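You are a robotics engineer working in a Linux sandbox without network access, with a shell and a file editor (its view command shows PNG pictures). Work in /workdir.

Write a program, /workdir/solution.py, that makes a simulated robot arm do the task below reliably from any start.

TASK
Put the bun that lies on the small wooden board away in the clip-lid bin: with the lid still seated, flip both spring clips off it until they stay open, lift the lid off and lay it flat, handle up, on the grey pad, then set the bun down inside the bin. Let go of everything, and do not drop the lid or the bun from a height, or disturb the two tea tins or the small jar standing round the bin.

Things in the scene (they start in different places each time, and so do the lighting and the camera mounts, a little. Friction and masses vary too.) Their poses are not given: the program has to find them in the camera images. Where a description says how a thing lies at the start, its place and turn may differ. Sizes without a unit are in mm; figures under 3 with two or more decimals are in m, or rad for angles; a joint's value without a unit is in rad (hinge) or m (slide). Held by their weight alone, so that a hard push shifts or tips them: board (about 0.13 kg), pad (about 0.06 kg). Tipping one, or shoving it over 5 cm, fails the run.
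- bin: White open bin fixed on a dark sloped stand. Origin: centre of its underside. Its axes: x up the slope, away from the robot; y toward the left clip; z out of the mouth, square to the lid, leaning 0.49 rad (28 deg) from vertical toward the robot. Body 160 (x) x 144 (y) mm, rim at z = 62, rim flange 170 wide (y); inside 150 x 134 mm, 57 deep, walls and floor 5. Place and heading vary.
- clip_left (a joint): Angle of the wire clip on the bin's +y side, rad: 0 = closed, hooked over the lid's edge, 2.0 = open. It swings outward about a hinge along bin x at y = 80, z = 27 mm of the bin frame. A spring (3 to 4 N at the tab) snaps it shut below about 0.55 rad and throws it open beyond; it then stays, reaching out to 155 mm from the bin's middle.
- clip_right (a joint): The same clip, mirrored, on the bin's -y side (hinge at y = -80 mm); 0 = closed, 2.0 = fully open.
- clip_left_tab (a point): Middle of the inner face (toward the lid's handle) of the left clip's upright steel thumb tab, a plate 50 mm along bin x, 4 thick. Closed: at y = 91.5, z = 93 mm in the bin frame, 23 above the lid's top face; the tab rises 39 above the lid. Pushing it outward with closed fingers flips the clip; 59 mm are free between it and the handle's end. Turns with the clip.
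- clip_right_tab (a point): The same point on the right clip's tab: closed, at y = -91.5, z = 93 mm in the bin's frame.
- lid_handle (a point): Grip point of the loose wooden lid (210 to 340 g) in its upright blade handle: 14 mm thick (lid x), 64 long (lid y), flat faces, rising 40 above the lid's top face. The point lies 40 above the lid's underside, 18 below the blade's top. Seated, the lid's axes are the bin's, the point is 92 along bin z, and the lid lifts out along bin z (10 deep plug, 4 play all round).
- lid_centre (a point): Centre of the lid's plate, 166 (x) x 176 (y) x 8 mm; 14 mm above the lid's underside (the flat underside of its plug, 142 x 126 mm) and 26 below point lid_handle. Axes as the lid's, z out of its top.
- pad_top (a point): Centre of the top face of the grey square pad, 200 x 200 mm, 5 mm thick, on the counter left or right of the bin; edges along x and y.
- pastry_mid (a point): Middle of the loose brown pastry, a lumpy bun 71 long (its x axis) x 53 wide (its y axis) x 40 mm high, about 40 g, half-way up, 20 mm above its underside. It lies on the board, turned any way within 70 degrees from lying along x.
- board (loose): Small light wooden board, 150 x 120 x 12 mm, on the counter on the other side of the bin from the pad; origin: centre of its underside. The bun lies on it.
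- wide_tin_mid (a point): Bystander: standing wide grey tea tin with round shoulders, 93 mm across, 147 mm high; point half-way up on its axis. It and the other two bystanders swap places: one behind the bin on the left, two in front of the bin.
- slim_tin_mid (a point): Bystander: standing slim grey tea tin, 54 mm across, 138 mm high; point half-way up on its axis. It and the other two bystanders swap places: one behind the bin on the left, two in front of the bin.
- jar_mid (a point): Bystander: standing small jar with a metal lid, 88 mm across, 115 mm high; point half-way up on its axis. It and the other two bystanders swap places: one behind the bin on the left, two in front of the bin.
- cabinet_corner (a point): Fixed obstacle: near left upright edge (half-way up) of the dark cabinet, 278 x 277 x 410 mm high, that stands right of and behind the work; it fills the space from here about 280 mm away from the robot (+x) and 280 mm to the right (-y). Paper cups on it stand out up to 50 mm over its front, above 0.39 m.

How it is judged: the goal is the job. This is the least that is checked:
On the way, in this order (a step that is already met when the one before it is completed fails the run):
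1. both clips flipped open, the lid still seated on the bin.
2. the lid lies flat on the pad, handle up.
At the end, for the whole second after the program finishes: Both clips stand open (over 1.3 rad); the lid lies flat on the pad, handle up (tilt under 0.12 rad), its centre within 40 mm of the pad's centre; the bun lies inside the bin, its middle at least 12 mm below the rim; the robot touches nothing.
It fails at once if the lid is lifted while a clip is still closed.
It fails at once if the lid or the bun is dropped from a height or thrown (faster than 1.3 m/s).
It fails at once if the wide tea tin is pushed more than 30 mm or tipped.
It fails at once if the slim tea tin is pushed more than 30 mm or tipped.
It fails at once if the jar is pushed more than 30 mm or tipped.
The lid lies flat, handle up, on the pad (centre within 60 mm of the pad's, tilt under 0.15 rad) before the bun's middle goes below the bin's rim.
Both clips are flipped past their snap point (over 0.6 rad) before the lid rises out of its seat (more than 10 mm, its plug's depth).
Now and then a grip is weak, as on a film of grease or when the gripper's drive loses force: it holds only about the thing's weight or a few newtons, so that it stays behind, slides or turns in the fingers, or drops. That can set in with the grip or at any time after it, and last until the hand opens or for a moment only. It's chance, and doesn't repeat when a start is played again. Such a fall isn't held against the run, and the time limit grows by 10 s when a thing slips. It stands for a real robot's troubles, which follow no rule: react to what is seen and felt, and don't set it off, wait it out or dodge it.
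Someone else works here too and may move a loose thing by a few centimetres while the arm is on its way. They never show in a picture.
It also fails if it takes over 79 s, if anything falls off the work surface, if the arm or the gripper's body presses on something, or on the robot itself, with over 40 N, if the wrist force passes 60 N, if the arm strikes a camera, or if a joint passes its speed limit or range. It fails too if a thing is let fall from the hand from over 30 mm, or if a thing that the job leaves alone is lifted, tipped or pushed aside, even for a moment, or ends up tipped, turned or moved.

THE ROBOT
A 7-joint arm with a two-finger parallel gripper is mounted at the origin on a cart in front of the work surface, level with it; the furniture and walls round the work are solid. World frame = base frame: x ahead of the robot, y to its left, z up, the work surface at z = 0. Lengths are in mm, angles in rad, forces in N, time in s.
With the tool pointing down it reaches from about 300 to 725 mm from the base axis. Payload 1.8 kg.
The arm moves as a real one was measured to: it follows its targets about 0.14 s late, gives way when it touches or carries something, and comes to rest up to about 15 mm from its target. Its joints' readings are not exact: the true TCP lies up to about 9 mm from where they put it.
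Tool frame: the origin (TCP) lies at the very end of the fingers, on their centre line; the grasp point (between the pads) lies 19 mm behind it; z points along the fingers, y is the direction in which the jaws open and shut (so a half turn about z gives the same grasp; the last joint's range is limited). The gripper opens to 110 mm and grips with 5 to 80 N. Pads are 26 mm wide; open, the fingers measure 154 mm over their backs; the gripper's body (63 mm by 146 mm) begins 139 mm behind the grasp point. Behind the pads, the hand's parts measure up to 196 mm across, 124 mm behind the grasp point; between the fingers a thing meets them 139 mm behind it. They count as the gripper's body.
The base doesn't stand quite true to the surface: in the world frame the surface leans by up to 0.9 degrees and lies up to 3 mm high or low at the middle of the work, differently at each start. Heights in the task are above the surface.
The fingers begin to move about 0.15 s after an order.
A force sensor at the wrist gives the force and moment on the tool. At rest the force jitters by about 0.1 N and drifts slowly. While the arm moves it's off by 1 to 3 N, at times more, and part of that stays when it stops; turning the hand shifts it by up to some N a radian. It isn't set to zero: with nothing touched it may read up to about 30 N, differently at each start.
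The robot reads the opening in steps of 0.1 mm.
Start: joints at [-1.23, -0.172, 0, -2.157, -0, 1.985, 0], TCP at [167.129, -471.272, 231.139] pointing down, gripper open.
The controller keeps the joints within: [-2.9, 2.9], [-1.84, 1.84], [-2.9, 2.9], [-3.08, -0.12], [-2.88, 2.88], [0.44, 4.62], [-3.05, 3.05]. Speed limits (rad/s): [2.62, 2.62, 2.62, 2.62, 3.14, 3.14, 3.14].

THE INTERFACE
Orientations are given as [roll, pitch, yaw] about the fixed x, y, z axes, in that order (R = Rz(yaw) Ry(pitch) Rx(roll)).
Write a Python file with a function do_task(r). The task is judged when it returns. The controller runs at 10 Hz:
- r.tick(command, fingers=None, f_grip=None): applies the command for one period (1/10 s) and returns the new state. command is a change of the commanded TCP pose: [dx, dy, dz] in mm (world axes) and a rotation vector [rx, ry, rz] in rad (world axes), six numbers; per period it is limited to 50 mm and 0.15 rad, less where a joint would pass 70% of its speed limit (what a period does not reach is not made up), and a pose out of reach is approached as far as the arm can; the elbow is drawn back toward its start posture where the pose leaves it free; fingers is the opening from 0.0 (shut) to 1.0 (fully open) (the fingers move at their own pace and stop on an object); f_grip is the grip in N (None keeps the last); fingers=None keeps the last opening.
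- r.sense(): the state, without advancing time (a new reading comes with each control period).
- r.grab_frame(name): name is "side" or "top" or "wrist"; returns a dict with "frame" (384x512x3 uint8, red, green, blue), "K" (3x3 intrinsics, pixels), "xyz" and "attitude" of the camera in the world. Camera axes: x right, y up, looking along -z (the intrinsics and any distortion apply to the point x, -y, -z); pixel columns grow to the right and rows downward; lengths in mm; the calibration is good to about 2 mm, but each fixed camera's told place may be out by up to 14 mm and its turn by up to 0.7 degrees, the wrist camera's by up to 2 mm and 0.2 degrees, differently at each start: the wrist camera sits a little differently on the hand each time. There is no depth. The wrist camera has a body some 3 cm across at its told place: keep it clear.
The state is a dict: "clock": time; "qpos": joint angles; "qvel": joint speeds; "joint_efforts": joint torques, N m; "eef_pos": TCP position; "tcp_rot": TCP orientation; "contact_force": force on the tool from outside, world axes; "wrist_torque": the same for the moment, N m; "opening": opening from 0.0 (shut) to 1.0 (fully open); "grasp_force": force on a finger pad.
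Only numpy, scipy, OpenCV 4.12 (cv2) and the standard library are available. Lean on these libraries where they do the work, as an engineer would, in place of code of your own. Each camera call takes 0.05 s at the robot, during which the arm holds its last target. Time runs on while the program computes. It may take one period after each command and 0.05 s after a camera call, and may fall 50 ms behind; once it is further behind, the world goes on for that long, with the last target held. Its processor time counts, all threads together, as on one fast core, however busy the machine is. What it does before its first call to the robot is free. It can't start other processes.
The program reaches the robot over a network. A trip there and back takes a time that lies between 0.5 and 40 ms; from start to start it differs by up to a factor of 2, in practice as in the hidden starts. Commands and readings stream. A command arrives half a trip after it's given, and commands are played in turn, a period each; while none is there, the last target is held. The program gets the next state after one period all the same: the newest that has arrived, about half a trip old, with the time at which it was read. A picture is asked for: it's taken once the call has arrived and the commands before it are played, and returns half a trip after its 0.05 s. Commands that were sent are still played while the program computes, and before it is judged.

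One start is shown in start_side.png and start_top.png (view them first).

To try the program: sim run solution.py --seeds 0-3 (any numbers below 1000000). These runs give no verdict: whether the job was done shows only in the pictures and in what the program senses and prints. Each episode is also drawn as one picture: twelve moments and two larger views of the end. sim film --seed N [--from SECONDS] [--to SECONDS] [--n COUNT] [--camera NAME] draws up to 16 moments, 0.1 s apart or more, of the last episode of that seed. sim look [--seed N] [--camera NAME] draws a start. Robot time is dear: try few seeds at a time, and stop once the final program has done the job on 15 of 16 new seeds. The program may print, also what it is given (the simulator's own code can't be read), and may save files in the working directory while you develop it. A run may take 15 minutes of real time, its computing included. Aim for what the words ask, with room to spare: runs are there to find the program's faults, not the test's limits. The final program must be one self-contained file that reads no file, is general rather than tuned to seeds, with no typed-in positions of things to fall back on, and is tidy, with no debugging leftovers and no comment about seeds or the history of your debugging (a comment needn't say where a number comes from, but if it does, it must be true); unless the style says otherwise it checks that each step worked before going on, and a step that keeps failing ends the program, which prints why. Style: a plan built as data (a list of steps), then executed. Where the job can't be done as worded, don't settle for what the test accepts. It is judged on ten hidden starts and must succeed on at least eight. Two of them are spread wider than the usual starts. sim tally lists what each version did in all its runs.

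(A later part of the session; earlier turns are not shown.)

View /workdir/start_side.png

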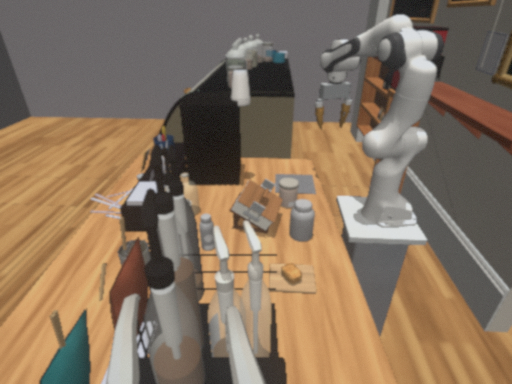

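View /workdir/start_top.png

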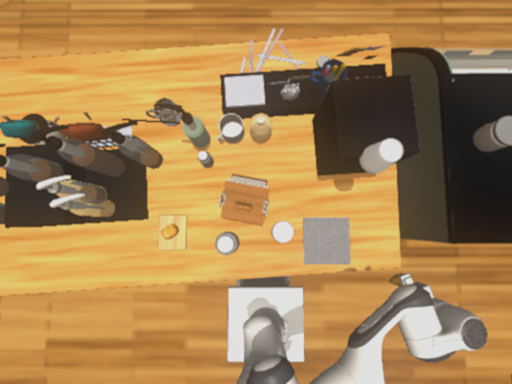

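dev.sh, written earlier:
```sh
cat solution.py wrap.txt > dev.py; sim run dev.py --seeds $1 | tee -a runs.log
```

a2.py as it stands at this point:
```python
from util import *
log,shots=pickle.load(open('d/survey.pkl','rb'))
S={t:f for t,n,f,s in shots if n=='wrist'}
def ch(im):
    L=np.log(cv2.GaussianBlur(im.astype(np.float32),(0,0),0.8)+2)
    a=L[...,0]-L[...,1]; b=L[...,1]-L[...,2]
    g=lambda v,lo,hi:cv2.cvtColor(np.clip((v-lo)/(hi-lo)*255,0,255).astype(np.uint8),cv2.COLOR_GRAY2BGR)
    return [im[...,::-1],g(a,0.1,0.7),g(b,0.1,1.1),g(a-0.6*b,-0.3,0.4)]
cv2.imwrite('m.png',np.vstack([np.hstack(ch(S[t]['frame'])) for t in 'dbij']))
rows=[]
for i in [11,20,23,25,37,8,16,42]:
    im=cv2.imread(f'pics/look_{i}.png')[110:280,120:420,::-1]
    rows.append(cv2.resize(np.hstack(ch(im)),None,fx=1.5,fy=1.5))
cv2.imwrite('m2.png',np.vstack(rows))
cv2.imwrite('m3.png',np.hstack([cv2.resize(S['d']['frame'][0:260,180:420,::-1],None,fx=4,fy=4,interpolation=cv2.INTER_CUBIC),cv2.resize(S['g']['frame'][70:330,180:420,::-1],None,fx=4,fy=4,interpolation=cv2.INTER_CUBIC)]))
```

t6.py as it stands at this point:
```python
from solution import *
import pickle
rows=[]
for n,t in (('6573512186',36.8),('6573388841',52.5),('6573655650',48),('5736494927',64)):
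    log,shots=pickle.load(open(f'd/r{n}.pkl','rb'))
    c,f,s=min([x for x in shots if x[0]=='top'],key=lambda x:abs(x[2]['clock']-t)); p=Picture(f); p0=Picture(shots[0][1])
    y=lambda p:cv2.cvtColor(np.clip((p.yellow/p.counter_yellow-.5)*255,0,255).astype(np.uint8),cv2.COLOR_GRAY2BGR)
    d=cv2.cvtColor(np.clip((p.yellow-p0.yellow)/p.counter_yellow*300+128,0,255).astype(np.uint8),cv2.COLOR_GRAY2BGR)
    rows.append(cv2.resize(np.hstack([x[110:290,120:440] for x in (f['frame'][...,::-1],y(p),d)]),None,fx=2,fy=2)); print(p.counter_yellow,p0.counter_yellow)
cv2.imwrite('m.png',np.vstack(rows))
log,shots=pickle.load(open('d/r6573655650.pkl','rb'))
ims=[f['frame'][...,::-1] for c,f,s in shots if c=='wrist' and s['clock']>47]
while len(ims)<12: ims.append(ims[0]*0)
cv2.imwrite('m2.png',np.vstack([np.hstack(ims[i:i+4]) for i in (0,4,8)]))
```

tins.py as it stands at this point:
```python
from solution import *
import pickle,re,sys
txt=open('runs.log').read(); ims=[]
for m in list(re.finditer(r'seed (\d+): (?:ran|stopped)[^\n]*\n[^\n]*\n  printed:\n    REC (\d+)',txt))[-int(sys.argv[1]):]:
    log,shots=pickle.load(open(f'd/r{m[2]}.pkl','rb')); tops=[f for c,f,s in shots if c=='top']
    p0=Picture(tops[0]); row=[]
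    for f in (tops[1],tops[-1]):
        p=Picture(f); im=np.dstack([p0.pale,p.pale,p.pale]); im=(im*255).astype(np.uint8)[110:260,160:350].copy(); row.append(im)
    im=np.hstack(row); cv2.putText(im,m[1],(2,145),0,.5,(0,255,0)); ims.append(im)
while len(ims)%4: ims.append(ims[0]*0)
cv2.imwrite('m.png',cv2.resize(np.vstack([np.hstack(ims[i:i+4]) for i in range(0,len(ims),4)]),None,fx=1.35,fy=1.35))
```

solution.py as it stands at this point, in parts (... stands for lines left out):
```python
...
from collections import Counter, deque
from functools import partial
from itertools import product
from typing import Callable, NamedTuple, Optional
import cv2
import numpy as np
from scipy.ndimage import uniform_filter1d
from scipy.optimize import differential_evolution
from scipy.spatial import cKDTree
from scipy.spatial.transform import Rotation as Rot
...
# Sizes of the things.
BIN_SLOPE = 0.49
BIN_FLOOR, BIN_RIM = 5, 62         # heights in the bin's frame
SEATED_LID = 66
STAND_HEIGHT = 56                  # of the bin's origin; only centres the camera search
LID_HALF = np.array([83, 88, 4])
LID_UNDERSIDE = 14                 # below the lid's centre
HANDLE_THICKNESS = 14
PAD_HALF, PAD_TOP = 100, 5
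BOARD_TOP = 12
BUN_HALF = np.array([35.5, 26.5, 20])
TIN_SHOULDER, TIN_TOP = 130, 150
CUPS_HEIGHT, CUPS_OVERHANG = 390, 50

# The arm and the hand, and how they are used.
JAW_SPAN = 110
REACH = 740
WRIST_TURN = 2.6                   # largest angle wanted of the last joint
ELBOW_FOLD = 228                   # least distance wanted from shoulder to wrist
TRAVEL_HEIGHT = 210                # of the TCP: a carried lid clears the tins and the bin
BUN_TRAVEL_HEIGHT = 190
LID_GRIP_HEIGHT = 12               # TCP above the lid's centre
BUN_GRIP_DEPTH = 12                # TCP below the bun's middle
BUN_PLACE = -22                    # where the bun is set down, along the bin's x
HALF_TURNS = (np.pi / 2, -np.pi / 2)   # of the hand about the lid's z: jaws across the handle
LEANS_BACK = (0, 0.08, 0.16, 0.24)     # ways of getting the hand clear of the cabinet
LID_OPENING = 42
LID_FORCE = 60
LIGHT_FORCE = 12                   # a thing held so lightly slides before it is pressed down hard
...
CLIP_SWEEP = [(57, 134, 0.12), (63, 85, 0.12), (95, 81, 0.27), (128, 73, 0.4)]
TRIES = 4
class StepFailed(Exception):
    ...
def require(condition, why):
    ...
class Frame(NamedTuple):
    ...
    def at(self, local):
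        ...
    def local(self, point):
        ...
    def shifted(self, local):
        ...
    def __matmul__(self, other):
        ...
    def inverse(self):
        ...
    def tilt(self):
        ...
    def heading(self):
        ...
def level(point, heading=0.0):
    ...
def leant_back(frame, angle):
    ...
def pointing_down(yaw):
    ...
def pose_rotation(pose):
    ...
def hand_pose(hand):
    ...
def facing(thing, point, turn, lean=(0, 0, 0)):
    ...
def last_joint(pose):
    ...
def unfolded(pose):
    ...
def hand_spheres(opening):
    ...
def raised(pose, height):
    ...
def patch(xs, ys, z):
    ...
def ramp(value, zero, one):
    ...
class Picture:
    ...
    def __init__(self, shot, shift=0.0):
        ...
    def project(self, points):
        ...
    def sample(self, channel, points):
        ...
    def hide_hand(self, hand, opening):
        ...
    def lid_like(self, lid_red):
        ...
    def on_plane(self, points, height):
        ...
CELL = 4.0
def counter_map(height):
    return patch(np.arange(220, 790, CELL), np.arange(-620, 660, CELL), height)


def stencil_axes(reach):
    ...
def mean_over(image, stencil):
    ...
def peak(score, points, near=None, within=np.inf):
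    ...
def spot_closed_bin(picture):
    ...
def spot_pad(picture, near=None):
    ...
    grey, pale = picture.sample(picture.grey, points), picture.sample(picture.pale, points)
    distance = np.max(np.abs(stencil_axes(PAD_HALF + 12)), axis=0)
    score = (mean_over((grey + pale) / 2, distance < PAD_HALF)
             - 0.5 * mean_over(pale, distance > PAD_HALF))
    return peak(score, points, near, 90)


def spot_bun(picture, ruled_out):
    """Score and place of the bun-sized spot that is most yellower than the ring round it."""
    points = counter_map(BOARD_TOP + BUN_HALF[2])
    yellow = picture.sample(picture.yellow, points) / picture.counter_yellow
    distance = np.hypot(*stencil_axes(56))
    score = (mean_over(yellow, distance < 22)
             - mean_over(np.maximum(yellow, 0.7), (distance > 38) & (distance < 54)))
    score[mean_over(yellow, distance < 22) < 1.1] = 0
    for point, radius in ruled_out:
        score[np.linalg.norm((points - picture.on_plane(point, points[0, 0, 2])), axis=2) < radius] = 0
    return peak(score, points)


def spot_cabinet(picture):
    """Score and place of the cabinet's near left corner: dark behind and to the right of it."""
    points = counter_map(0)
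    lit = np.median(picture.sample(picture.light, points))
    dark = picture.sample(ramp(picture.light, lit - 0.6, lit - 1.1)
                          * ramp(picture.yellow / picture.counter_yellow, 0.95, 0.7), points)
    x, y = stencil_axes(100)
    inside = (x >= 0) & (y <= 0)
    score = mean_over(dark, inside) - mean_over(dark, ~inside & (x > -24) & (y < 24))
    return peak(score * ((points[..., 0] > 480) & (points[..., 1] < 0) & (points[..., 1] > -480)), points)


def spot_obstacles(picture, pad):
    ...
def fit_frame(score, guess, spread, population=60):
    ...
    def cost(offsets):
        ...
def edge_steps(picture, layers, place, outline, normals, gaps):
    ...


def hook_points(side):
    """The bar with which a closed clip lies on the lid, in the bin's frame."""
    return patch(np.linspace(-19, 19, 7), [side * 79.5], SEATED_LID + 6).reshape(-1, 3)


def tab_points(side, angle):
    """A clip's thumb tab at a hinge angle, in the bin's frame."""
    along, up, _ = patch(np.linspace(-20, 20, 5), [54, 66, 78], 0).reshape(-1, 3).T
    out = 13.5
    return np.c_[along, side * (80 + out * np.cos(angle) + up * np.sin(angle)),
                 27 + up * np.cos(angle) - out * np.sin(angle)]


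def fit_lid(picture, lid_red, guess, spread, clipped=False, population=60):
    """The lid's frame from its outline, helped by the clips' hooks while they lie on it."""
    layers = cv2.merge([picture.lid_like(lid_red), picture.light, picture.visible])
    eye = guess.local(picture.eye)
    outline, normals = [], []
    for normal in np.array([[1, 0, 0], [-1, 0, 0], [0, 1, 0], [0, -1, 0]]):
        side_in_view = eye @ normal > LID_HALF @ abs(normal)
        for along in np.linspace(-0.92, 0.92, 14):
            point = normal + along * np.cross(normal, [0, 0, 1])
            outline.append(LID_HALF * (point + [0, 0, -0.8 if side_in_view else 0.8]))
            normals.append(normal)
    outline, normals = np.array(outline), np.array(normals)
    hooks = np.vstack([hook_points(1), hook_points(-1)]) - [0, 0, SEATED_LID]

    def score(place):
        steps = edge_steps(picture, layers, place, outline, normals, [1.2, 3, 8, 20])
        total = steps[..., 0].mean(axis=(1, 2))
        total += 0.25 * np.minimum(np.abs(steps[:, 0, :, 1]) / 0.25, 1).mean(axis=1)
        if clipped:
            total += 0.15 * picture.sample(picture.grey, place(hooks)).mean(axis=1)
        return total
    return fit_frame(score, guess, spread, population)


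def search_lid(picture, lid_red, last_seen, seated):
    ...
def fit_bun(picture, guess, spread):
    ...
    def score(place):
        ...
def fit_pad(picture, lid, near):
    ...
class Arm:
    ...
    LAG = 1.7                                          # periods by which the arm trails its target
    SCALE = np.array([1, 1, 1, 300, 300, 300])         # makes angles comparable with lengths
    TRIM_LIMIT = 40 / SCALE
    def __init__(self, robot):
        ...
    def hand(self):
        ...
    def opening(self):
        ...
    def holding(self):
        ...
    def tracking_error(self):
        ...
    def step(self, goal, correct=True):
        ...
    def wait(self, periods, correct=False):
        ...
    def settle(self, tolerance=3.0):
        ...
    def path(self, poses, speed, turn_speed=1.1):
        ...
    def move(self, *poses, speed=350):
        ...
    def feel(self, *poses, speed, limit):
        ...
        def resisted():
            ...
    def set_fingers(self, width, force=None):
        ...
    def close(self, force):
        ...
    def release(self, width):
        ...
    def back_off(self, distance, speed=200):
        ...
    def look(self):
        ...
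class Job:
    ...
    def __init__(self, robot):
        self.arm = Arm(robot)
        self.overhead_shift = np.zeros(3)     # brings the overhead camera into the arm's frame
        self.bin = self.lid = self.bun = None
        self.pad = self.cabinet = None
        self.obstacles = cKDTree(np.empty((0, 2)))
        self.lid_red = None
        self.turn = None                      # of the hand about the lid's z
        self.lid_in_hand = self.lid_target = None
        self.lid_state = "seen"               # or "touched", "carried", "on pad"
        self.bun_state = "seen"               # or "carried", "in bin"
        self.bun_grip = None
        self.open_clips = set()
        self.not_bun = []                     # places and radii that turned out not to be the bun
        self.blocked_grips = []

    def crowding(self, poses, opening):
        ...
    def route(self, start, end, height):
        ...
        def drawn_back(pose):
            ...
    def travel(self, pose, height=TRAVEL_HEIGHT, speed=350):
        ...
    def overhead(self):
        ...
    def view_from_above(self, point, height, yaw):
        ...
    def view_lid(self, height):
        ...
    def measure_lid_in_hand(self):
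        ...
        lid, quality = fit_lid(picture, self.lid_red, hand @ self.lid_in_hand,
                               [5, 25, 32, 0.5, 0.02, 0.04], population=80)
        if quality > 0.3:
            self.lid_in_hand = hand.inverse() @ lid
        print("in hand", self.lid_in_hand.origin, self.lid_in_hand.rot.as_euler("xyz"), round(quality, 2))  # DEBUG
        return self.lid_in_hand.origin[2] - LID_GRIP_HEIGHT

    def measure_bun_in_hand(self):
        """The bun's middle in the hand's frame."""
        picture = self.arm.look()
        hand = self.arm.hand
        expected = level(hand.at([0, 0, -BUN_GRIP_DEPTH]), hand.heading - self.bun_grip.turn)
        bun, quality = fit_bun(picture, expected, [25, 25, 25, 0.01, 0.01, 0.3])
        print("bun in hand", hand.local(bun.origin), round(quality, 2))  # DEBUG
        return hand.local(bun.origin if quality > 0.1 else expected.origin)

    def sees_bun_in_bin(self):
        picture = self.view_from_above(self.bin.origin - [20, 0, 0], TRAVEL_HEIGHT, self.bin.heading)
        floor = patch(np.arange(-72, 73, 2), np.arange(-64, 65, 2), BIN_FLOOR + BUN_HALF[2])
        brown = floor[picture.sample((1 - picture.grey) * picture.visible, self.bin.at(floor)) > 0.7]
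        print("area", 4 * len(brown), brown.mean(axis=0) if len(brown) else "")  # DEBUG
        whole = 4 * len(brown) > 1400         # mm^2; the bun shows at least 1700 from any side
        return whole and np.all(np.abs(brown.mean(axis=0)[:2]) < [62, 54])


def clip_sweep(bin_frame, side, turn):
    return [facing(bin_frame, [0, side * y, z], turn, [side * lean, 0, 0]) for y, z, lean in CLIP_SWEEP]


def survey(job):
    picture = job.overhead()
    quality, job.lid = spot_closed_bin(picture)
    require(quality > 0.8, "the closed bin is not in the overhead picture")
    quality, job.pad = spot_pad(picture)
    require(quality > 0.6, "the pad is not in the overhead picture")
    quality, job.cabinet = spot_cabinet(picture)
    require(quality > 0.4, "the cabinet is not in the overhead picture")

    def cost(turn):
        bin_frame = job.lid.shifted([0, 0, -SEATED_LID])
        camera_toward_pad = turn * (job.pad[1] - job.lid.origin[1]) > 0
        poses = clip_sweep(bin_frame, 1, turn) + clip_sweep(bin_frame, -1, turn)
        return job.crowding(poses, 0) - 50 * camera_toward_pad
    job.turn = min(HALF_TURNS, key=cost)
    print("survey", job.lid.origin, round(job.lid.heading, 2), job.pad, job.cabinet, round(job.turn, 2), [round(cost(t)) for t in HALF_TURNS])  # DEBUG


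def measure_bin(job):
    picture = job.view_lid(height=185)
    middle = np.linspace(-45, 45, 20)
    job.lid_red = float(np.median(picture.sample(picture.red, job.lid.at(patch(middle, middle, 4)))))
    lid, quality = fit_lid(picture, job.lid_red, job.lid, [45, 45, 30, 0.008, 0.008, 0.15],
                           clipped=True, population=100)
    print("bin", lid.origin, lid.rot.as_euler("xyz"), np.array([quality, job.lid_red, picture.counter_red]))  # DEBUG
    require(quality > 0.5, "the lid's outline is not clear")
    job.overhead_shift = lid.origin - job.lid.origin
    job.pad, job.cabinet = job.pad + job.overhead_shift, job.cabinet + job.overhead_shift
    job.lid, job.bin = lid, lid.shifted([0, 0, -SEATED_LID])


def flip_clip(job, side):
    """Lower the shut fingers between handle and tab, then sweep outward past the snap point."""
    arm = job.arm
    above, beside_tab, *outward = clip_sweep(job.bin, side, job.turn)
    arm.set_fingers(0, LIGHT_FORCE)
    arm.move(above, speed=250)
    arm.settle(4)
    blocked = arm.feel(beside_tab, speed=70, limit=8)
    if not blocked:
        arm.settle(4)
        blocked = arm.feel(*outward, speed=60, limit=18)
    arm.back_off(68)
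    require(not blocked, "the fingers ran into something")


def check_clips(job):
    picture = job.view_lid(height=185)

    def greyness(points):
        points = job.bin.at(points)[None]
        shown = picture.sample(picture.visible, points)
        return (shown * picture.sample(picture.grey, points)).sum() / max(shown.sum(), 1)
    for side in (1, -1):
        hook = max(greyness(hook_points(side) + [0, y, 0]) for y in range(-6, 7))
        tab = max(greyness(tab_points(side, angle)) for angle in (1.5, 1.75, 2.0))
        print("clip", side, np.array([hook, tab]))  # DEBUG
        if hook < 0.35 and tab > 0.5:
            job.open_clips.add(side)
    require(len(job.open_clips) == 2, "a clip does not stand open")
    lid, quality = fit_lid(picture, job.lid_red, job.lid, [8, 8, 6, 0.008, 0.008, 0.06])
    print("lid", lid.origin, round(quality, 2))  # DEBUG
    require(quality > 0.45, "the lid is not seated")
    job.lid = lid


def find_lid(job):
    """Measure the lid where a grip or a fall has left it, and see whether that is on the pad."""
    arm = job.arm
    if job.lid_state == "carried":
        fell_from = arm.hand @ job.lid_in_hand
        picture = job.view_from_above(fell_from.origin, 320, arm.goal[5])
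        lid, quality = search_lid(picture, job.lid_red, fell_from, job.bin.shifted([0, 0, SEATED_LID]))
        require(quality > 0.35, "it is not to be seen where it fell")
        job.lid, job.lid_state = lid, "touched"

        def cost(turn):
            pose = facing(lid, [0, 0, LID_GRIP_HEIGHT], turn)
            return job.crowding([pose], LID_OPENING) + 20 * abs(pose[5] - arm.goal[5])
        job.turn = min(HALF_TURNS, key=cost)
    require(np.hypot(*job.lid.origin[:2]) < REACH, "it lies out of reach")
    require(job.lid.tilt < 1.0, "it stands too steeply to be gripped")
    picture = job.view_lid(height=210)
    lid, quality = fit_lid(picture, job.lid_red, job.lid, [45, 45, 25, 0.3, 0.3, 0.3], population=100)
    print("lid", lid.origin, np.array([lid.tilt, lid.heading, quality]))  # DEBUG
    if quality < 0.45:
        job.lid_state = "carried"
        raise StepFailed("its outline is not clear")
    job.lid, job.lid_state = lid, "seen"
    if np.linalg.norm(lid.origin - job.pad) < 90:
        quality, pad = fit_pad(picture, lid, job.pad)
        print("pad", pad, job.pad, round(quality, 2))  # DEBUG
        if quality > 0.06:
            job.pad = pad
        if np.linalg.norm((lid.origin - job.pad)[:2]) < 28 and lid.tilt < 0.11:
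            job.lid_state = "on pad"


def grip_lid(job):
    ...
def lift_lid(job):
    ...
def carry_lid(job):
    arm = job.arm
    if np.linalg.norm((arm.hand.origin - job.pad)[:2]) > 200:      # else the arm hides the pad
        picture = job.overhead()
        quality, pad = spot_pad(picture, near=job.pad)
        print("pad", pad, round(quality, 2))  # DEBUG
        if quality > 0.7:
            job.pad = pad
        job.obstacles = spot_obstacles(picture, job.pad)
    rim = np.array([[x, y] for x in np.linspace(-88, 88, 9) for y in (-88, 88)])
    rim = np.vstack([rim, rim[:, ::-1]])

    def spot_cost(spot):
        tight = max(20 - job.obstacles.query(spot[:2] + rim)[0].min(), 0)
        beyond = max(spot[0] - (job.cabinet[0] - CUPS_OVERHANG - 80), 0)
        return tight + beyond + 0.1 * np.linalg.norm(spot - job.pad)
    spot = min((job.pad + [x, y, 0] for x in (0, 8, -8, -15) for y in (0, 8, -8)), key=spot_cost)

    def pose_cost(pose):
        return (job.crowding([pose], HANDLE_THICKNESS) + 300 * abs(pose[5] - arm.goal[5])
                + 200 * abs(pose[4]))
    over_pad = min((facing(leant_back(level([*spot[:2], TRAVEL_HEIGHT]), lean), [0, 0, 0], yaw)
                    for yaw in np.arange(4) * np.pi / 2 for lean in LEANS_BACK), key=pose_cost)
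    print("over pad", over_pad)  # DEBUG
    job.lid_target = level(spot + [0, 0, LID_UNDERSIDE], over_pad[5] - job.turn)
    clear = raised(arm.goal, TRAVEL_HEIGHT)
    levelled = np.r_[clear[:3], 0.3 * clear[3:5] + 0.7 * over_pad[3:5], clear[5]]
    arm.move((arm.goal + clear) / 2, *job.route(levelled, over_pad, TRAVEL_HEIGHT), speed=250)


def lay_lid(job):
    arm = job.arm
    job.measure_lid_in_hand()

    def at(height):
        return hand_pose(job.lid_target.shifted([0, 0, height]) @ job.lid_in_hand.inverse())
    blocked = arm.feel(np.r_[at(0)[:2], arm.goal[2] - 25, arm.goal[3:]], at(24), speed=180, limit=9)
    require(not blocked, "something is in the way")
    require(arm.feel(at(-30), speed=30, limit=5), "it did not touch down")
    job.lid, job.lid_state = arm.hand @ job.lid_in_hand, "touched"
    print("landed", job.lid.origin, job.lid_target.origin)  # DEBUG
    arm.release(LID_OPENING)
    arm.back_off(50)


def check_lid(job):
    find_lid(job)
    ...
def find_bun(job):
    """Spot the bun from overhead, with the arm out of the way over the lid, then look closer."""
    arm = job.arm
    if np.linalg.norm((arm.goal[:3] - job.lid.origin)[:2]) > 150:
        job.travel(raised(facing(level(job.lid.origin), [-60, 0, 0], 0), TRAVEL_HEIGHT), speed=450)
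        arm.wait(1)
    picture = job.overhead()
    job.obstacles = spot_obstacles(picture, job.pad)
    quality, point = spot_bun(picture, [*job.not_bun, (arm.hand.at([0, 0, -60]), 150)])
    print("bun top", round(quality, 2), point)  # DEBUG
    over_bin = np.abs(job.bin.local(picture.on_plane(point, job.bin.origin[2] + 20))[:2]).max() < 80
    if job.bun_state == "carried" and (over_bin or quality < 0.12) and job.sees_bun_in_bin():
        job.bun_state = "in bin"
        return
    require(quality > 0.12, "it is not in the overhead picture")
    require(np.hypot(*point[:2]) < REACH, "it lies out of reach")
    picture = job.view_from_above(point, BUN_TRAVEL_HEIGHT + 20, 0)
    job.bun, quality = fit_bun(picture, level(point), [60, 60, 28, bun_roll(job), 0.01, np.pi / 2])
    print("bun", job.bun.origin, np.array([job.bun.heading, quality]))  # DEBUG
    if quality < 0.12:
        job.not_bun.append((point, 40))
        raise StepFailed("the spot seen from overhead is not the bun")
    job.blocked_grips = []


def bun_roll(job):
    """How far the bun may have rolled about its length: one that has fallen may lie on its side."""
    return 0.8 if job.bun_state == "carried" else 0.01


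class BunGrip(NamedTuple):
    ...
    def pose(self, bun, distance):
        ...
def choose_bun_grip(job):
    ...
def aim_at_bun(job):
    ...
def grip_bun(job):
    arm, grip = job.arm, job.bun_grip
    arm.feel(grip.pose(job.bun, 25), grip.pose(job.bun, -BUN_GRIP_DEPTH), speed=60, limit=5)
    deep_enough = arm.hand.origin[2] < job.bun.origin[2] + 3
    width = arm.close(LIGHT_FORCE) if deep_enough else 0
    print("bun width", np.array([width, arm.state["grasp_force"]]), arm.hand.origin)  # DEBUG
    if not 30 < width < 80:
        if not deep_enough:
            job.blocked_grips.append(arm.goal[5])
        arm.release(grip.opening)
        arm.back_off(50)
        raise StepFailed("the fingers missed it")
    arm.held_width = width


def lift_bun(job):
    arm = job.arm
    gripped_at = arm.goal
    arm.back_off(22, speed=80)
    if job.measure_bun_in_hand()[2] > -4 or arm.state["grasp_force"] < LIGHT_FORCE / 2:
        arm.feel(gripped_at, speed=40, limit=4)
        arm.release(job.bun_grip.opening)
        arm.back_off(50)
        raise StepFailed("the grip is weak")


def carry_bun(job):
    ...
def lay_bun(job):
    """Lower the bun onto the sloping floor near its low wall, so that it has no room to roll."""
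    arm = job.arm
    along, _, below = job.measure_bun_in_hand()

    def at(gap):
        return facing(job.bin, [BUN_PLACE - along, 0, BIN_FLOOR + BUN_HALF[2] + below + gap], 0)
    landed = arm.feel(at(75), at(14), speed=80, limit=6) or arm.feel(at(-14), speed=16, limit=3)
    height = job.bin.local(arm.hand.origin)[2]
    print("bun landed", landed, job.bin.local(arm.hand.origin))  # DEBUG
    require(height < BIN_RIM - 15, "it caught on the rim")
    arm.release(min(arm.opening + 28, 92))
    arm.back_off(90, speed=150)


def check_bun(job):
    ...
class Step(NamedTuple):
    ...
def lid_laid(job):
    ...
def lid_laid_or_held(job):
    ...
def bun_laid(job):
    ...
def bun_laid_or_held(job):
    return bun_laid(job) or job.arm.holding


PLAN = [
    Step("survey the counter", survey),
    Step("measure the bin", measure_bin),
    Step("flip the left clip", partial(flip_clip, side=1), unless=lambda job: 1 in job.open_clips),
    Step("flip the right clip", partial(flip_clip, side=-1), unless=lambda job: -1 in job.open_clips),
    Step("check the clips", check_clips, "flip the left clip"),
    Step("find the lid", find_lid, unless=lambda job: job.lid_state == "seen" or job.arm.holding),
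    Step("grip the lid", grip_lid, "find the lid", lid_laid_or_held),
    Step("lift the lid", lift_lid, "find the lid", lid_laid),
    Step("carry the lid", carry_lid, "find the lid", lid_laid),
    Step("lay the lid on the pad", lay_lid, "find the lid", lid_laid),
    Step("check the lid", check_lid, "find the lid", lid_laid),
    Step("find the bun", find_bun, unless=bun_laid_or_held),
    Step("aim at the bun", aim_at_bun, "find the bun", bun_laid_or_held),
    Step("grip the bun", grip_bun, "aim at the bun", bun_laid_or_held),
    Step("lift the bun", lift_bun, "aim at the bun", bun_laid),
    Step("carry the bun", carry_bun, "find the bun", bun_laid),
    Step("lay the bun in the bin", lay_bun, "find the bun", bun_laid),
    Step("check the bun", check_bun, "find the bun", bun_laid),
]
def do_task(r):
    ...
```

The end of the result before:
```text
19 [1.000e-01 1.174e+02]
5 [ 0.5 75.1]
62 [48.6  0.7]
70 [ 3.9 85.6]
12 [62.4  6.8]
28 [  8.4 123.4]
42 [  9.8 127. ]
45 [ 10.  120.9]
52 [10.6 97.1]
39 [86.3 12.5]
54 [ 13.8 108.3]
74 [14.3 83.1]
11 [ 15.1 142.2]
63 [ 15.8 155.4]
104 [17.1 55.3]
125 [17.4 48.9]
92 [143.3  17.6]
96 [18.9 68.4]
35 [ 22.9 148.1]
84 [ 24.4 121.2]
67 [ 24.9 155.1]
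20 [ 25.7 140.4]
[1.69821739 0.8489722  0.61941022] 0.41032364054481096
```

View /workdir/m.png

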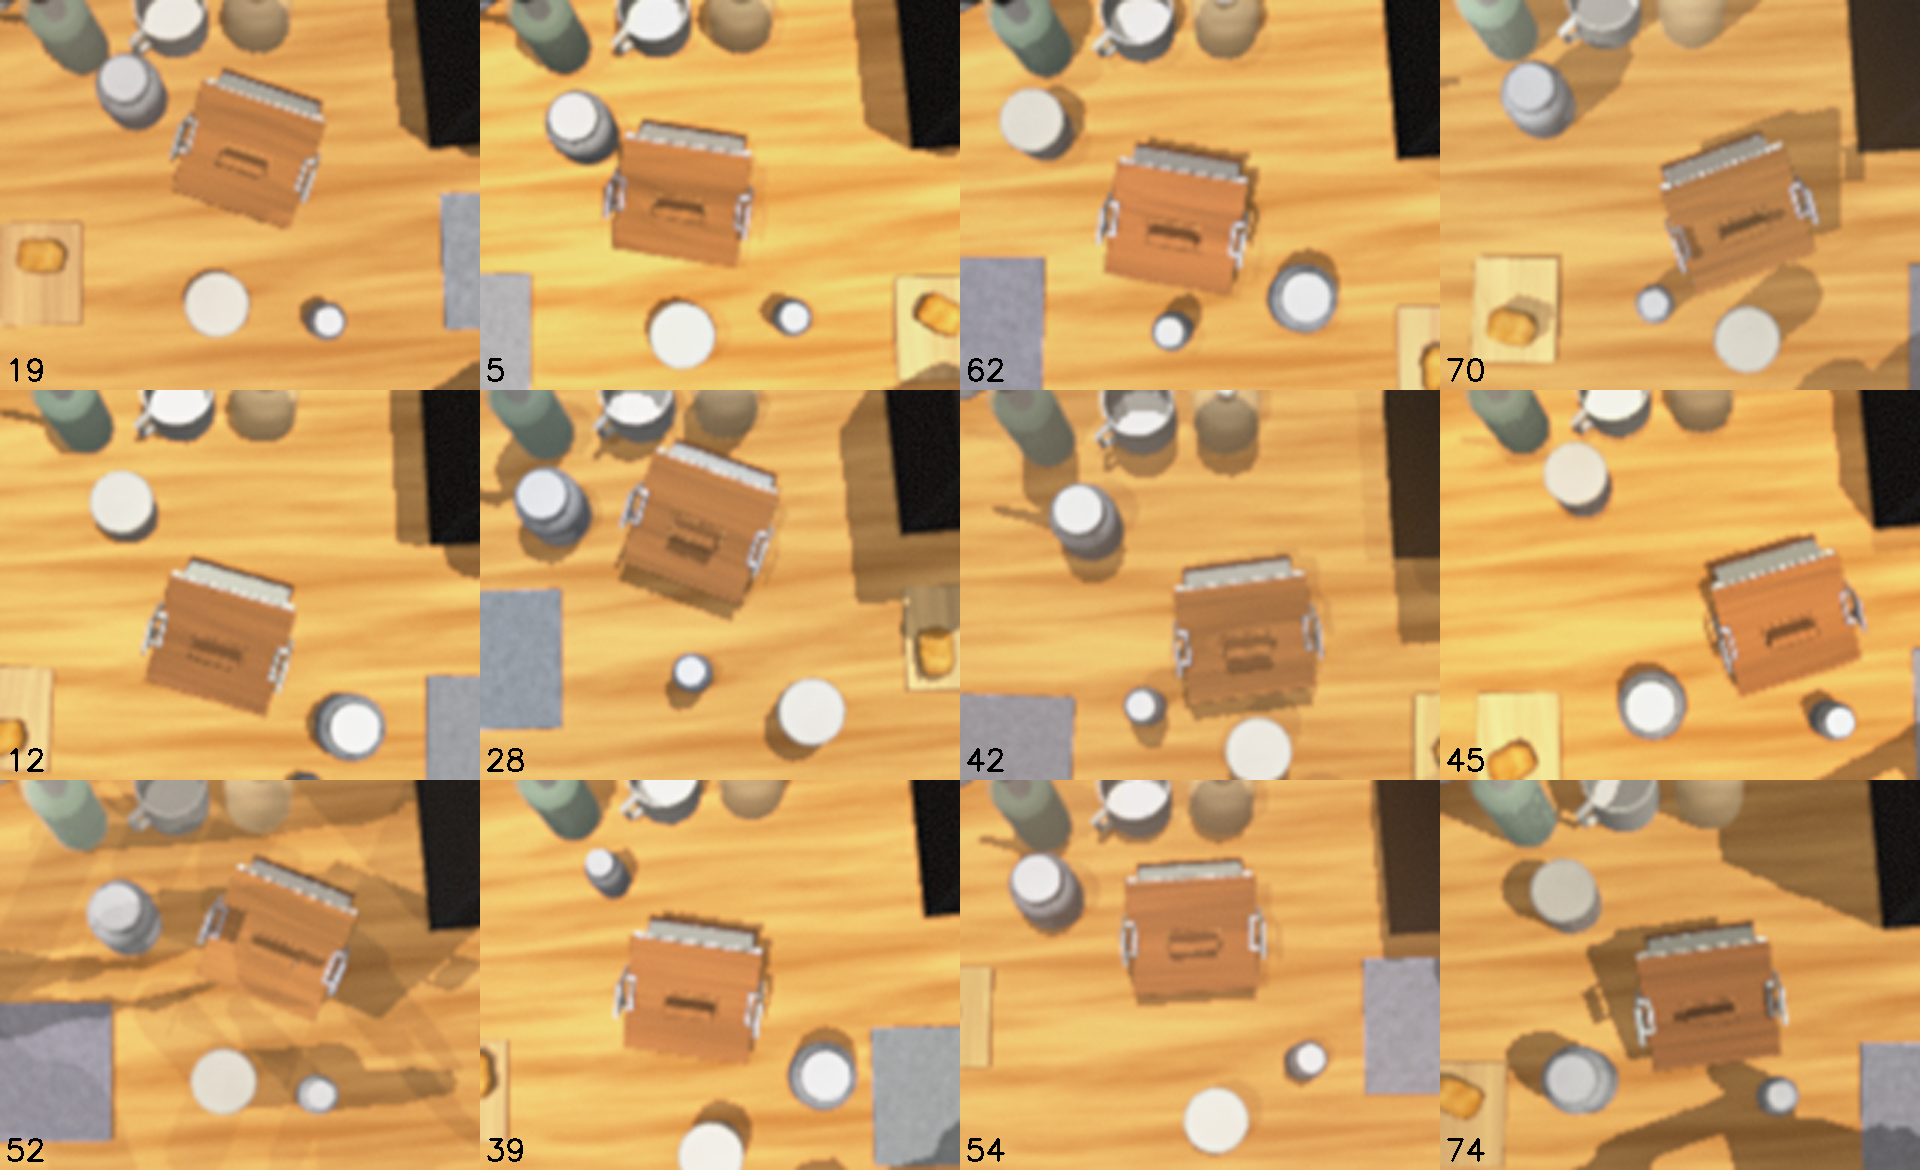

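```bash
cd /workdir; cat > edit6.py <<'E'
s=open('solution.py').read()
def rep(a,b,new):
    global s
    i=s.index(a); j=s.index(b,i); s=s[:i]+new+s[j:]
def sub(a,b):
    global s
    assert a in s,a
    s=s.replace(a,b)
rep("def spot_bun(","def spot_cabinet","""def spot_bun(picture, ruled_out):
    \"\"\"Score and place of the bun-sized spot that is yellower than its surroundings on all sides.\"\"\"
    points = counter_map(BOARD_TOP + BUN_HALF[2])
    yellow = picture.sample(picture.yellow, points) / picture.counter_yellow
    x, y = stencil_axes(56)
    distance = np.hypot(x, y)
    ring = (distance > 40) & (distance < 54)
    around = [mean_over(np.maximum(yellow, 0.8), ring & (side > 15)) for side in (x, -x, y, -y)]
    score = mean_over(yellow, distance < 20) - np.max(around, axis=0)
    for point, radius in ruled_out:
        score[np.linalg.norm(points - picture.on_plane(point, points[0, 0, 2]), axis=2) < radius] = 0
    return peak(score, points)


""")
sub("np.arange(-620, 660, CELL)","np.arange(-560, 620, CELL)")
rep("def tab_points","def fit_lid","""def tab_points(side, angle, along=(-20, -10, 0, 10, 20), up=(54, 66, 78)):
    \"\"\"Points of a clip's thumb tab at a hinge angle, in the bin's frame; up is from the hinge.\"\"\"
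    along, up, _ = patch(along, up, 0).reshape(-1, 3).T
    out = 13.5
    return np.c_[along, side * (80 + out * np.cos(angle) + up * np.sin(angle)),
                 27 + up * np.cos(angle) - out * np.sin(angle)]


""")
sub("        self.open_clips = set()\n","        self.first_picture = None\n        self.open_clips, self.hemmed_clips = set(), set()\n")
sub("def survey(job):\n    picture = job.overhead()","def survey(job):\n    picture = job.first_picture = job.overhead()")
sub("lid.shifted([0, 0, -SEATED_LID])\n\n\ndef flip_clip(job, side):","""lid.shifted([0, 0, -SEATED_LID])
    for side in (1, -1):
        swing = np.vstack([tab_points(side, angle, (0, 15, 30), (70, 87)) for angle in (1.6, 1.8, 2.0)])
        under = (job.bin.at(swing) - job.overhead_shift) * [1, 1, 0]
        print("hemmed", job.first_picture.sample(job.first_picture.pale, under[None]).max().round(2), end=" ")  # DEBUG
        if job.first_picture.sample(job.first_picture.pale, under[None]).max() > 0.5:
            job.hemmed_clips.add(side)


def open_clip(job, side):
    if side in job.hemmed_clips:
        guide_clip(job, side)
    else:
        flip_clip(job, side)


def guide_clip(job, side):
    \"\"\"Pinch the tab by its edges and lead it round, so that the spring cannot throw it at a tin.\"\"\"
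    arm = job.arm

    def at(angle, above=0):
        point = tab_points(side, angle, [0], [72])[0] + [0, 0, above - 8]
        return facing(job.bin, point, job.turn, [side * (0.12 + 0.18 * angle), 0, 0])
    arm.set_fingers(TAB_LENGTH + 22)
    arm.move(at(0, above=42), speed=250)
    arm.settle()
    blocked = arm.feel(at(0), speed=70, limit=8)
    if not blocked:
        arm.settle()
        blocked = abs(arm.close(LIGHT_FORCE) - TAB_LENGTH) > 6
    if not blocked:
        blocked = arm.feel(*map(at, np.linspace(0.1, GUIDED_ANGLE, 12)), speed=55, limit=18)
    print("guided", blocked, arm.opening, job.bin.local(arm.hand.origin))  # DEBUG
    arm.release(TAB_LENGTH + 3)
    arm.back_off(140 - job.bin.local(arm.goal[:3])[2], speed=150)
    require(not blocked, "the tab could not be led round")


def flip_clip(job, side):""")
s=s.replace("partial(flip_clip","partial(open_clip")
sub("HANDLE_THICKNESS = 14\n","HANDLE_THICKNESS = 14\nTAB_LENGTH = 50\n")
sub("TRIES = 4","GUIDED_ANGLE = 1.65                # to which a clip is led if a tin stands in its swing\nTRIES = 4")
sub("""    clear = raised(arm.goal, TRAVEL_HEIGHT)
""","""    clear = raised(arm.goal, TRAVEL_HEIGHT)
    clear[:2] += pose_rotation(arm.goal).apply([0, 0, 40])[:2]     # away from the tins in front
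""")
sub("""    if job.measure_bun_in_hand()[2] > -4 or arm.state""","""    job.measure_bun_in_hand()
    if job.bun_in_hand[2] > 4 or arm.state""")
rep("    def measure_bun_in_hand","    def sees_bun_in_bin","""    def measure_bun_in_hand(self):
        \"\"\"Update where the bun's middle is in the hand's frame.\"\"\"
        picture = self.arm.look()
        hand = self.arm.hand
        expected = level(hand.at([0, 0, -BUN_GRIP_DEPTH]), hand.heading - self.bun_grip.turn)
        bun, quality = fit_bun(picture, expected, [25, 25, 25, bun_roll(self), 0.01, 0.3])
        print("bun in hand", hand.local(bun.origin), round(quality, 2))  # DEBUG
        self.bun_in_hand = hand.local(bun.origin if quality > 0.1 else expected.origin)

""")
sub("    along, _, below = job.measure_bun_in_hand()\n","    job.measure_bun_in_hand()\n    along, _, below = job.bun_in_hand\n")
sub("self.bun_grip = None","self.bun_grip = self.bun_in_hand = None")
sub("""        self.bun_state = "seen"               # or "carried", "in bin"
""","""        self.bun_state = "seen"               # or "carried", "fallen", "in bin"
""")
sub('''    return 0.8 if job.bun_state == "carried" else 0.01''','''    return 0.8 if job.bun_fell else 0.01''')
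sub('''# or "carried", "fallen", "in bin"\n''','''# or "carried", "in bin"\n        self.bun_fell = False\n''')
sub("""    arm = job.arm
    if np.linalg.norm((arm.goal[:3] - job.lid.origin)""","""    arm = job.arm
    job.bun_fell = job.bun_state == "carried"
    if job.bun_fell and np.linalg.norm((arm.hand.origin - job.bin.origin)[:2]) < 130:
        if job.sees_bun_in_bin():
            job.bun_state = "in bin"
            return
    if np.linalg.norm((arm.goal[:3] - job.lid.origin)""")
sub("""    if job.bun_state == "carried" and (over_bin or quality < 0.12)""","""    if job.bun_fell and (over_bin or quality < 0.08)""")
sub("""require(quality > 0.12, "it is not in the overhead""","""require(quality > 0.08, "it is not in the overhead""")
sub("""        arm.back_off(50)
        raise StepFailed("the grip is weak")


def carry_bun""","""        arm.back_off(35)
        raise StepFailed("the grip is weak")


def carry_bun""")
open('solution.py','w').write(s)
E
python3 edit6.py; cat > t8.py <<'E'
from solution import *
import pickle,glob
d=pickle.load(open(glob.glob('d/p*.pkl')[0],'rb'))['top']; res=[]
for i in range(1,141):
    f=dict(d); im=cv2.imread(f'pics/look_{i}.png'); f['frame']=im[...,::-1]; pic=Picture(f)
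    q,p=spot_bun(pic,[]); q2,p2=spot_bun(pic,[(p,70)]); res.append((round(q,2),round(q2,2),i,p[:2].tolist(),p2[:2].tolist()))
print(sorted(res)[:6]); print(sorted(res,key=lambda r:-r[1])[:8]); P=np.array([r[3] for r in res]); print(P.min(0),P.max(0),np.abs(P[:,1]).min())
for n,t in (('6573512186',36.8),('6573388841',52.5),('6573655650',48),('5736494927',64),('5836002028',49),('6573468553',39)):
    log,shots=pickle.load(open(f'd/r{n}.pkl','rb'))
    c,f,s=min([x for x in shots if x[0]=='top'],key=lambda x:abs(x[2]['clock']-t)); pic=Picture(f); h=[(s['eef_pos']+[0,0,60],150)]
    q,p=spot_bun(pic,h); print(round(q,2),p,spot_bun(pic,h+[(p,70)]))
E
python3 t8.py; sh dev.sh 5,19,62,20| grep -v "in hand\|over pad"; python3 tins.py 4
```

View /workdir/m.png

```text
[(0.21, 0.16, 128, [388.0, -320.0], [220.0, -516.0]), (0.29, 0.17, 20, [472.0, -260.0], [220.0, -500.0]), (0.33, 0.07, 71, [472.0, -216.0], [352.0, -560.0]), (0.33, 0.11, 117, [372.0, 392.0], [364.0, 4.0]), (0.34, 0.09, 79, [292.0, -300.0], [304.0, -556.0]), (0.36, 0.12, 132, [492.0, -280.0], [460.0, 224.0])]
[(0.44, 0.38, 2, [444.0, -316.0], [228.0, -520.0]), (0.49, 0.36, 39, [448.0, 420.0], [220.0, -532.0]), (0.49, 0.33, 45, [324.0, 312.0], [220.0, -524.0]), (0.43, 0.31, 135, [528.0, 488.0], [220.0, -500.0]), (0.45, 0.3, 76, [416.0, 232.0], [220.0, -524.0]), (0.46, 0.3, 137, [448.0, -368.0], [220.0, -532.0]), (0.47, 0.27, 1, [544.0, -396.0], [220.0, -512.0]), (0.47, 0.26, 126, [520.0, -276.0], [220.0, -504.0])]
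[ 292. -416.] [544. 512.] 168.0
0.27 [ 444. -312.   32.] (0.09040546417236328, array([336., -16.,  32.]))
0.31 [584.  52.  32.] (0.12311720848083496, array([344.,  12.,  32.]))
0.32 [580. 268.  32.] (0.10555940866470337, array([348.,   0.,  32.]))
0.25 [500.  -8.  32.] (0.11859989166259766, array([656., 212.,  32.]))
0.28 [508. 600.  32.] (0.07333600521087646, array([416., 312.,  32.]))
0.36 [ 472. -288.   32.] (0.11111277341842651, array([564., 192.,  32.]))
seed 5: ran (50.24 s, 0.53 s of it while the program computed)
  peaks (forces smoothed over 0.04 s; joint_speed as a share of its limit): {'wrist_N': 22.5, 'joint_speed': 0.7}
  printed:
    REC 7047074600
    [0.0 survey the counter] survey [552.   104.   114.23] -0.21 [364. 432.   5.] [ 632. -228.    0.] 1.57 [-50, 15838]
    [0.0 measure the bin] bin [556.09 111.97 113.79] [-0.01 -0.49 -0.18] [ 1.12  0.09 -0.01]
    hemmed 1.0 hemmed 0.0 [3.4 flip the left clip] guided False 47.3447963800905 [  1.05 148.4   -5.83]
    [11.3 flip the right clip] [16.8 check the clips] clip 1 [0.01 1.  ]
    clip -1 [0. 1.]
    lid [554.27 110.68 110.1 ] 1.02
    [17.8 grip the lid] lid width [11.89 11.8  59.98]
    [23.3 carry the lid] pad [368. 440.   5.] 0.96
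    landed [355.06 434.85  26.43] [353. 432.  19.]
    [30.2 check the lid] lid [356.27 434.78  25.36] [ 0.02 -0.01  1.05]
    pad [364.   442.    11.36] [368. 440.   5.] 0.15
    [31.4 find the bun] bun top 0.55 [ 396. -240.   32.]
    bun [ 399.17 -262.5    29.43] [1.04 0.57]
    [34.1 aim at the bun] grip [ 0.    0.    0.    0.   84.   31.23]
    bun [ 398.04 -258.91   32.02] [1.04 0.55]
    [37.1 grip the bun] bun width [48.5  11.97] [ 398.78 -259.21   19.8 ]
    bun landed True [-22.03  -0.13  13.26]
    [47.5 check the bun] area 3516 [-36.09   0.61  25.  ]
    Done: the clips are open, the lid is on the pad and the bun is in the bin.
    Fmax 24.0 at 45.8 max|q7| 1.6275900703120834
seed 19: ran (50.41 s, 0.59 s of it while the program computed)
  peaks (forces smoothed over 0.04 s; joint_speed as a share of its limit): {'wrist_N': 7.9, 'joint_speed': 0.69}
  printed:
    REC 7047156959
    [0.0 survey the counter] survey [624.    52.   114.23] -0.35 [ 480. -324.    5.] [ 648. -208.    0.] 1.57 [0, 24730]
    [0.0 measure the bin] bin [616.37  43.79 115.83] [ 0.01 -0.49 -0.36] [ 1.04  0.09 -0.  ]
    hemmed 1.0 hemmed 0.0 [3.3 flip the left clip] guided False 47.3447963800905 [  3.18 148.4   -2.36]
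    [11.1 flip the right clip] [16.6 check the clips] clip 1 [0. 1.]
    clip -1 [0.01 0.99]
    lid [615.3   44.06 116.23] 0.85
    [17.7 grip the lid] lid width [11.78 10.44 59.95]
    [22.1 carry the lid] pad [ 472. -332.    5.] 0.98
    landed [ 473.14 -331.39   19.78] [ 472. -332.   19.]
    [29.3 check the lid] lid [ 473.94 -330.25   18.28] [ 0.03 -0.    1.07]
    pad [ 474.   -342.      4.28] [ 472. -332.    5.] 0.16
    [30.5 find the bun] bun top 0.36 [484. 352.  32.]
    bun [489.47 344.03  36.45] [1.52 0.55]
    [33.5 aim at the bun] grip [ 0.    0.    0.    0.   84.   45.55]
    bun [487.09 344.9   40.72] [1.5  0.55]
    [36.8 grip the bun] bun width [48.96 11.97] [487.52 345.57  28.7 ]
    bun landed True [-20.16   0.88  15.93]
    [47.6 check the bun] area 3520 [-34.67   0.29  25.  ]
    Done: the clips are open, the lid is on the pad and the bun is in the bin.
    Fmax 8.0 at 20.7 max|q7| 2.213019534726769
seed 62: ran (47.13 s, 0.62 s of it while the program computed)
  peaks (forces smoothed over 0.04 s; joint_speed as a share of its limit): {'wrist_N': 17.84, 'joint_speed': 0.69}; upsets: ['pad was moved 25 mm at 7.9 s']
  printed:
    REC 7047097994
    [0.0 survey the counter] survey [508.    84.   114.23] -0.21 [376. 372.   5.] [ 624. -232.    0.] 1.57 [-50, 10963]
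    [0.0 measure the bin] bin [528.48  93.74 116.81] [-0.02 -0.48 -0.17] [1.14 0.16 0.  ]
    hemmed 0.0 hemmed 0.0 [3.4 flip the left clip] [9.1 flip the right clip] [14.9 check the clips] clip 1 [0.   0.97]
    clip -1 [0.07 0.93]
    lid [528.51  93.91 116.23] 1.05
    [16.0 grip the lid] lid width [11.89 11.4  59.93]
    [20.5 carry the lid] pad [372. 380.   5.] 0.98
    landed [373.18 372.91  17.55] [372. 372.  19.]
    [27.4 check the lid] lid [374.36 372.63  15.04] [ 0.02 -0.    1.03]
    pad [370.   386.     1.04] [372. 380.   5.] 0.19
    [28.6 find the bun] bun top 0.47 [ 328. -276.   32.]
    bun [ 336.19 -283.69   40.06] [0.11 0.62]
    [31.3 aim at the bun] grip [ 0.    0.    0.    0.   84.    3.34]
    bun [ 335.83 -283.09   39.02] [0.08 0.61]
    [33.4 grip the bun] bun width [49.08 11.98] [ 336.23 -283.6    26.6 ]
    bun landed True [-19.22   6.33   8.01]
    [44.3 check the bun] area 3516 [-36.61   2.85  25.  ]
    Done: the clips are open, the lid is on the pad and the bun is in the bin.
    Fmax 18.0 at 42.6 max|q7| 2.0652057816789
seed 20: ran (46.78 s, 0.61 s of it while the program computed)
  peaks (forces smoothed over 0.04 s; joint_speed as a share of its limit): {'wrist_N': 6.92, 'joint_speed': 0.54}; upsets: ['pad was moved 26 mm at 7.7 s']
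  printed:
    REC 7046910148
    [0.0 survey the counter] survey [608.    52.   114.23] 0.0 [480. 384.   5.] [ 640. -244.    0.] 1.57 [-50, 3]
    [0.0 measure the bin] bin [611.22  65.7  117.98] [-0.02 -0.49  0.02] [1.07 0.15 0.  ]
    hemmed 0.0 hemmed 0.0 [3.6 flip the left clip] [9.0 flip the right clip] [14.9 check the clips] clip 1 [0.   0.97]
    clip -1 [0.22 0.87]
    lid [611.45  66.22 116.94] 1.02
    [16.0 grip the lid] lid width [11.89 11.28 59.94]
    [20.3 carry the lid] pad [464. 412.   5.] 0.89
    landed [465.22 411.39  20.29] [464. 412.  19.]
    [27.3 check the lid] lid [465.48 411.18  17.35] [0.03 0.   1.09]
    pad [470.   420.     3.35] [464. 412.   5.] 0.18
    [28.4 find the bun] bun top 0.27 [ 444. -296.   32.]
    bun [ 446.72 -293.13   38.31] [-0.08  0.47]
    [31.3 aim at the bun] grip [ 0.    0.    0.    0.   84.    2.49]
    bun [ 446.03 -293.     39.09] [-0.09  0.44]
    [33.4 grip the bun] bun width [48.85 12.  ] [ 446.95 -292.67   27.14]
    bun landed True [-18.21   0.24  12.36]
    [44.0 check the bun] area 3520 [-35.25  -1.66  25.  ]
    Done: the clips are open, the lid is on the pad and the bun is in the bin.
    Fmax 7.0 at 19.2 max|q7| 2.38766534387467
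seed 5 drawn, picture: /workdir/pics/film_29_5.png
seed 19 drawn, picture: /workdir/pics/film_29_19.png
seed 20 drawn, picture: /workdir/pics/film_29_20.png
seed 62 drawn, picture: /workdir/pics/film_29_62.png
4 run
```

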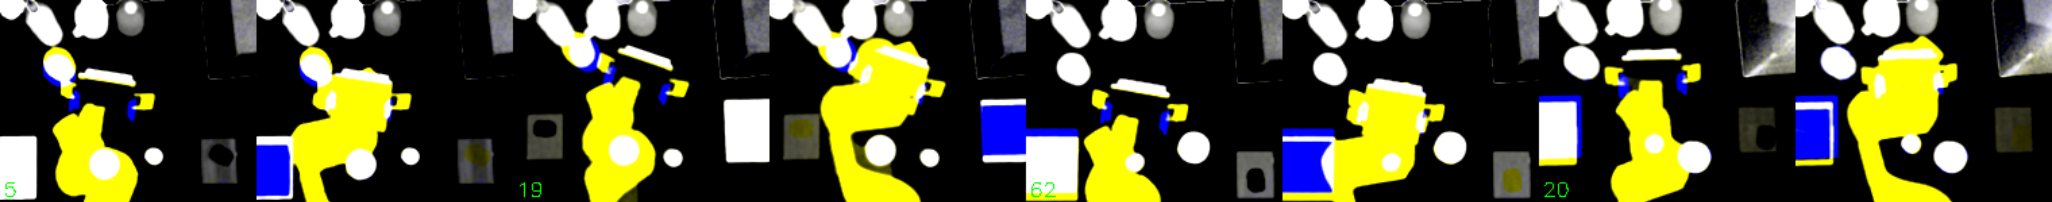

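```bash
cd /workdir; cat > t9.py <<'E'
from solution import *
import pickle,re,sys
np.set_printoptions(precision=2,suppress=True,linewidth=200)
txt=open('runs.log').read()
for m in list(re.finditer(r'seed (\d+):.*?REC (\d+).*?survey \[(.*?)\].*?bin \[(.*?)\] \[(.*?)\]',txt,re.S))[-int(sys.argv[1]):]:
    log,shots=pickle.load(open(f'd/r{m[2]}.pkl','rb')); tops=[Picture(f) for c,f,s in shots if c=='top']
    lid=Frame(np.array(m[4].split(),float),Rot.from_euler('xyz',np.array(m[5].split(),float))); B=lid.shifted([0,0,-66])
    # bystanders: round pale blobs in the first picture, tracked by template matching in the later ones
    pts=counter_map(115); msk=cv2.morphologyEx((tops[0].sample(tops[0].pale,pts)>.6).astype(np.uint8),cv2.MORPH_OPEN,cv2.getStructuringElement(cv2.MORPH_ELLIPSE,(11,11)))
    n,lab,st,cen=cv2.connectedComponentsWithStats(msk); out=[]
    for k in range(1,n):
        c=pts[int(cen[k][1]),int(cen[k][0])]
        if not(100<st[k,4]<800) or np.linalg.norm(c-lid.origin)>340 or c[0]>745 or c[0]<260: continue
        g=lambda p,r:p.sample(p.light,patch(c[0]+np.arange(-r,r+1.),c[1]+np.arange(-r,r+1.),115))
        h=lambda p,r:np.dstack([g(p,r),p.sample(p.pale,patch(c[0]+np.arange(-r,r+1.),c[1]+np.arange(-r,r+1.),115))])
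        r=int(np.sqrt(st[k,4])*2.2)+4; res=cv2.matchTemplate(h(tops[2 if len(tops)>2 else -1],r+70),h(tops[0],r),cv2.TM_CCOEFF_NORMED); _,q,_,loc=cv2.minMaxLoc(res)
        out.append((round(float(np.hypot(loc[0]-70,loc[1]-70))),round(q,2)))
    c,f,s=shots[1]; p=Picture(f)
    closed=[max(p.sample(p.grey,B.at(hook_points(sd)+[0,y,0])[None]).mean() for y in range(-6,4)) for sd in(1,-1)]
    w=[x for x in shots if x[0]=='wrist'][1]; p=Picture(w[1])
    op=[max(p.sample(p.grey,B.at(hook_points(sd)+[0,y,0])[None]).mean() for y in range(-6,4)) for sd in(1,-1)]
    T=np.array([l[5] for l in log]); i=np.abs(T[:,:3]).max(1).argmax()
    print(m[1],'tins',out,'hook closed',np.array(closed),'open',np.array(op),'trim',T[i,:3].round(),round(log[i][0]['clock'],1),np.abs(T[:,3:]).max().round(2))
E
python3 t9.py 16
```

```text
1 tins [(0, 1.0), (7, 0.99), (0, 1.0)] hook closed [1. 1.] open [0. 0.] trim [ 1. -2. 15.] 20.3 0.03
16 tins [(1, 0.92), (0, 1.0), (0, 1.0)] hook closed [1. 1.] open [0.   0.06] trim [ 2.  2. 16.] 21.2 0.03
24 tins [(0, 1.0), (0, 1.0)] hook closed [1. 1.] open [0. 0.] trim [ 2. -4. 14.] 20.4 0.03
42 tins [(0, 0.99), (0, 1.0), (0, 1.0)] hook closed [1. 1.] open [0. 0.] trim [ 3. -4. 14.] 28.7 0.03
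16 tins [(0, 1.0), (0, 1.0), (0, 1.0)] hook closed [1. 1.] open [0.   0.04] trim [ 2.  2. 16.] 21.0 0.03
24 tins [(0, 1.0), (0, 1.0)] hook closed [1. 1.] open [0. 0.] trim [ 2. -4. 14.] 20.3 0.03
35 tins [(1, 0.91), (0, 1.0), (0, 0.96)] hook closed [1. 1.] open [0. 0.] trim [ 2. -1. 16.] 20.7 0.03
38 tins [(0, 1.0), (0, 1.0), (0, 1.0)] hook closed [1. 1.] open [0.   0.06] trim [ 1.  3. 14.] 21.5 0.03
20 tins [(0, 0.87), (2, 0.89), (1, 0.99)] hook closed [1. 1.] open [0.   0.19] trim [ 2.  2. 14.] 20.8 0.03
37 tins [(0, 1.0), (28, 0.99), (0, 1.0)] hook closed [1. 1.] open [0.   0.05] trim [33. -4.  8.] 58.5 0.04
11 tins [(0, 1.0), (0, 1.0), (0, 1.0)] hook closed [1. 1.] open [0.   0.02] trim [ 1.  2. 13.] 21.2 0.02
7 tins [(0, 1.0), (4, 0.92), (0, 1.0)] hook closed [1. 1.] open [0. 0.] trim [ -2. -21.  -2.] 74.4 0.04
5 tins [(0, 1.0), (0, 1.0), (19, 0.97)] hook closed [1. 1.] open [0. 0.] trim [-11.  -6.  32.] 25.9 0.04
19 tins [(0, 0.87), (0, 1.0), (22, 0.81)] hook closed [1. 1.] open [0.   0.01] trim [-7. -3. 20.] 23.0 0.04
62 tins [(0, 0.96), (0, 1.0), (0, 1.0)] hook closed [1. 1.] open [0.   0.07] trim [ 2.  2. 14.] 21.4 0.03
20 tins [(0, 0.87), (2, 0.89), (1, 0.99)] hook closed [1. 1.] open [0.   0.23] trim [ 2.  3. 13.] 21.1 0.03
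```

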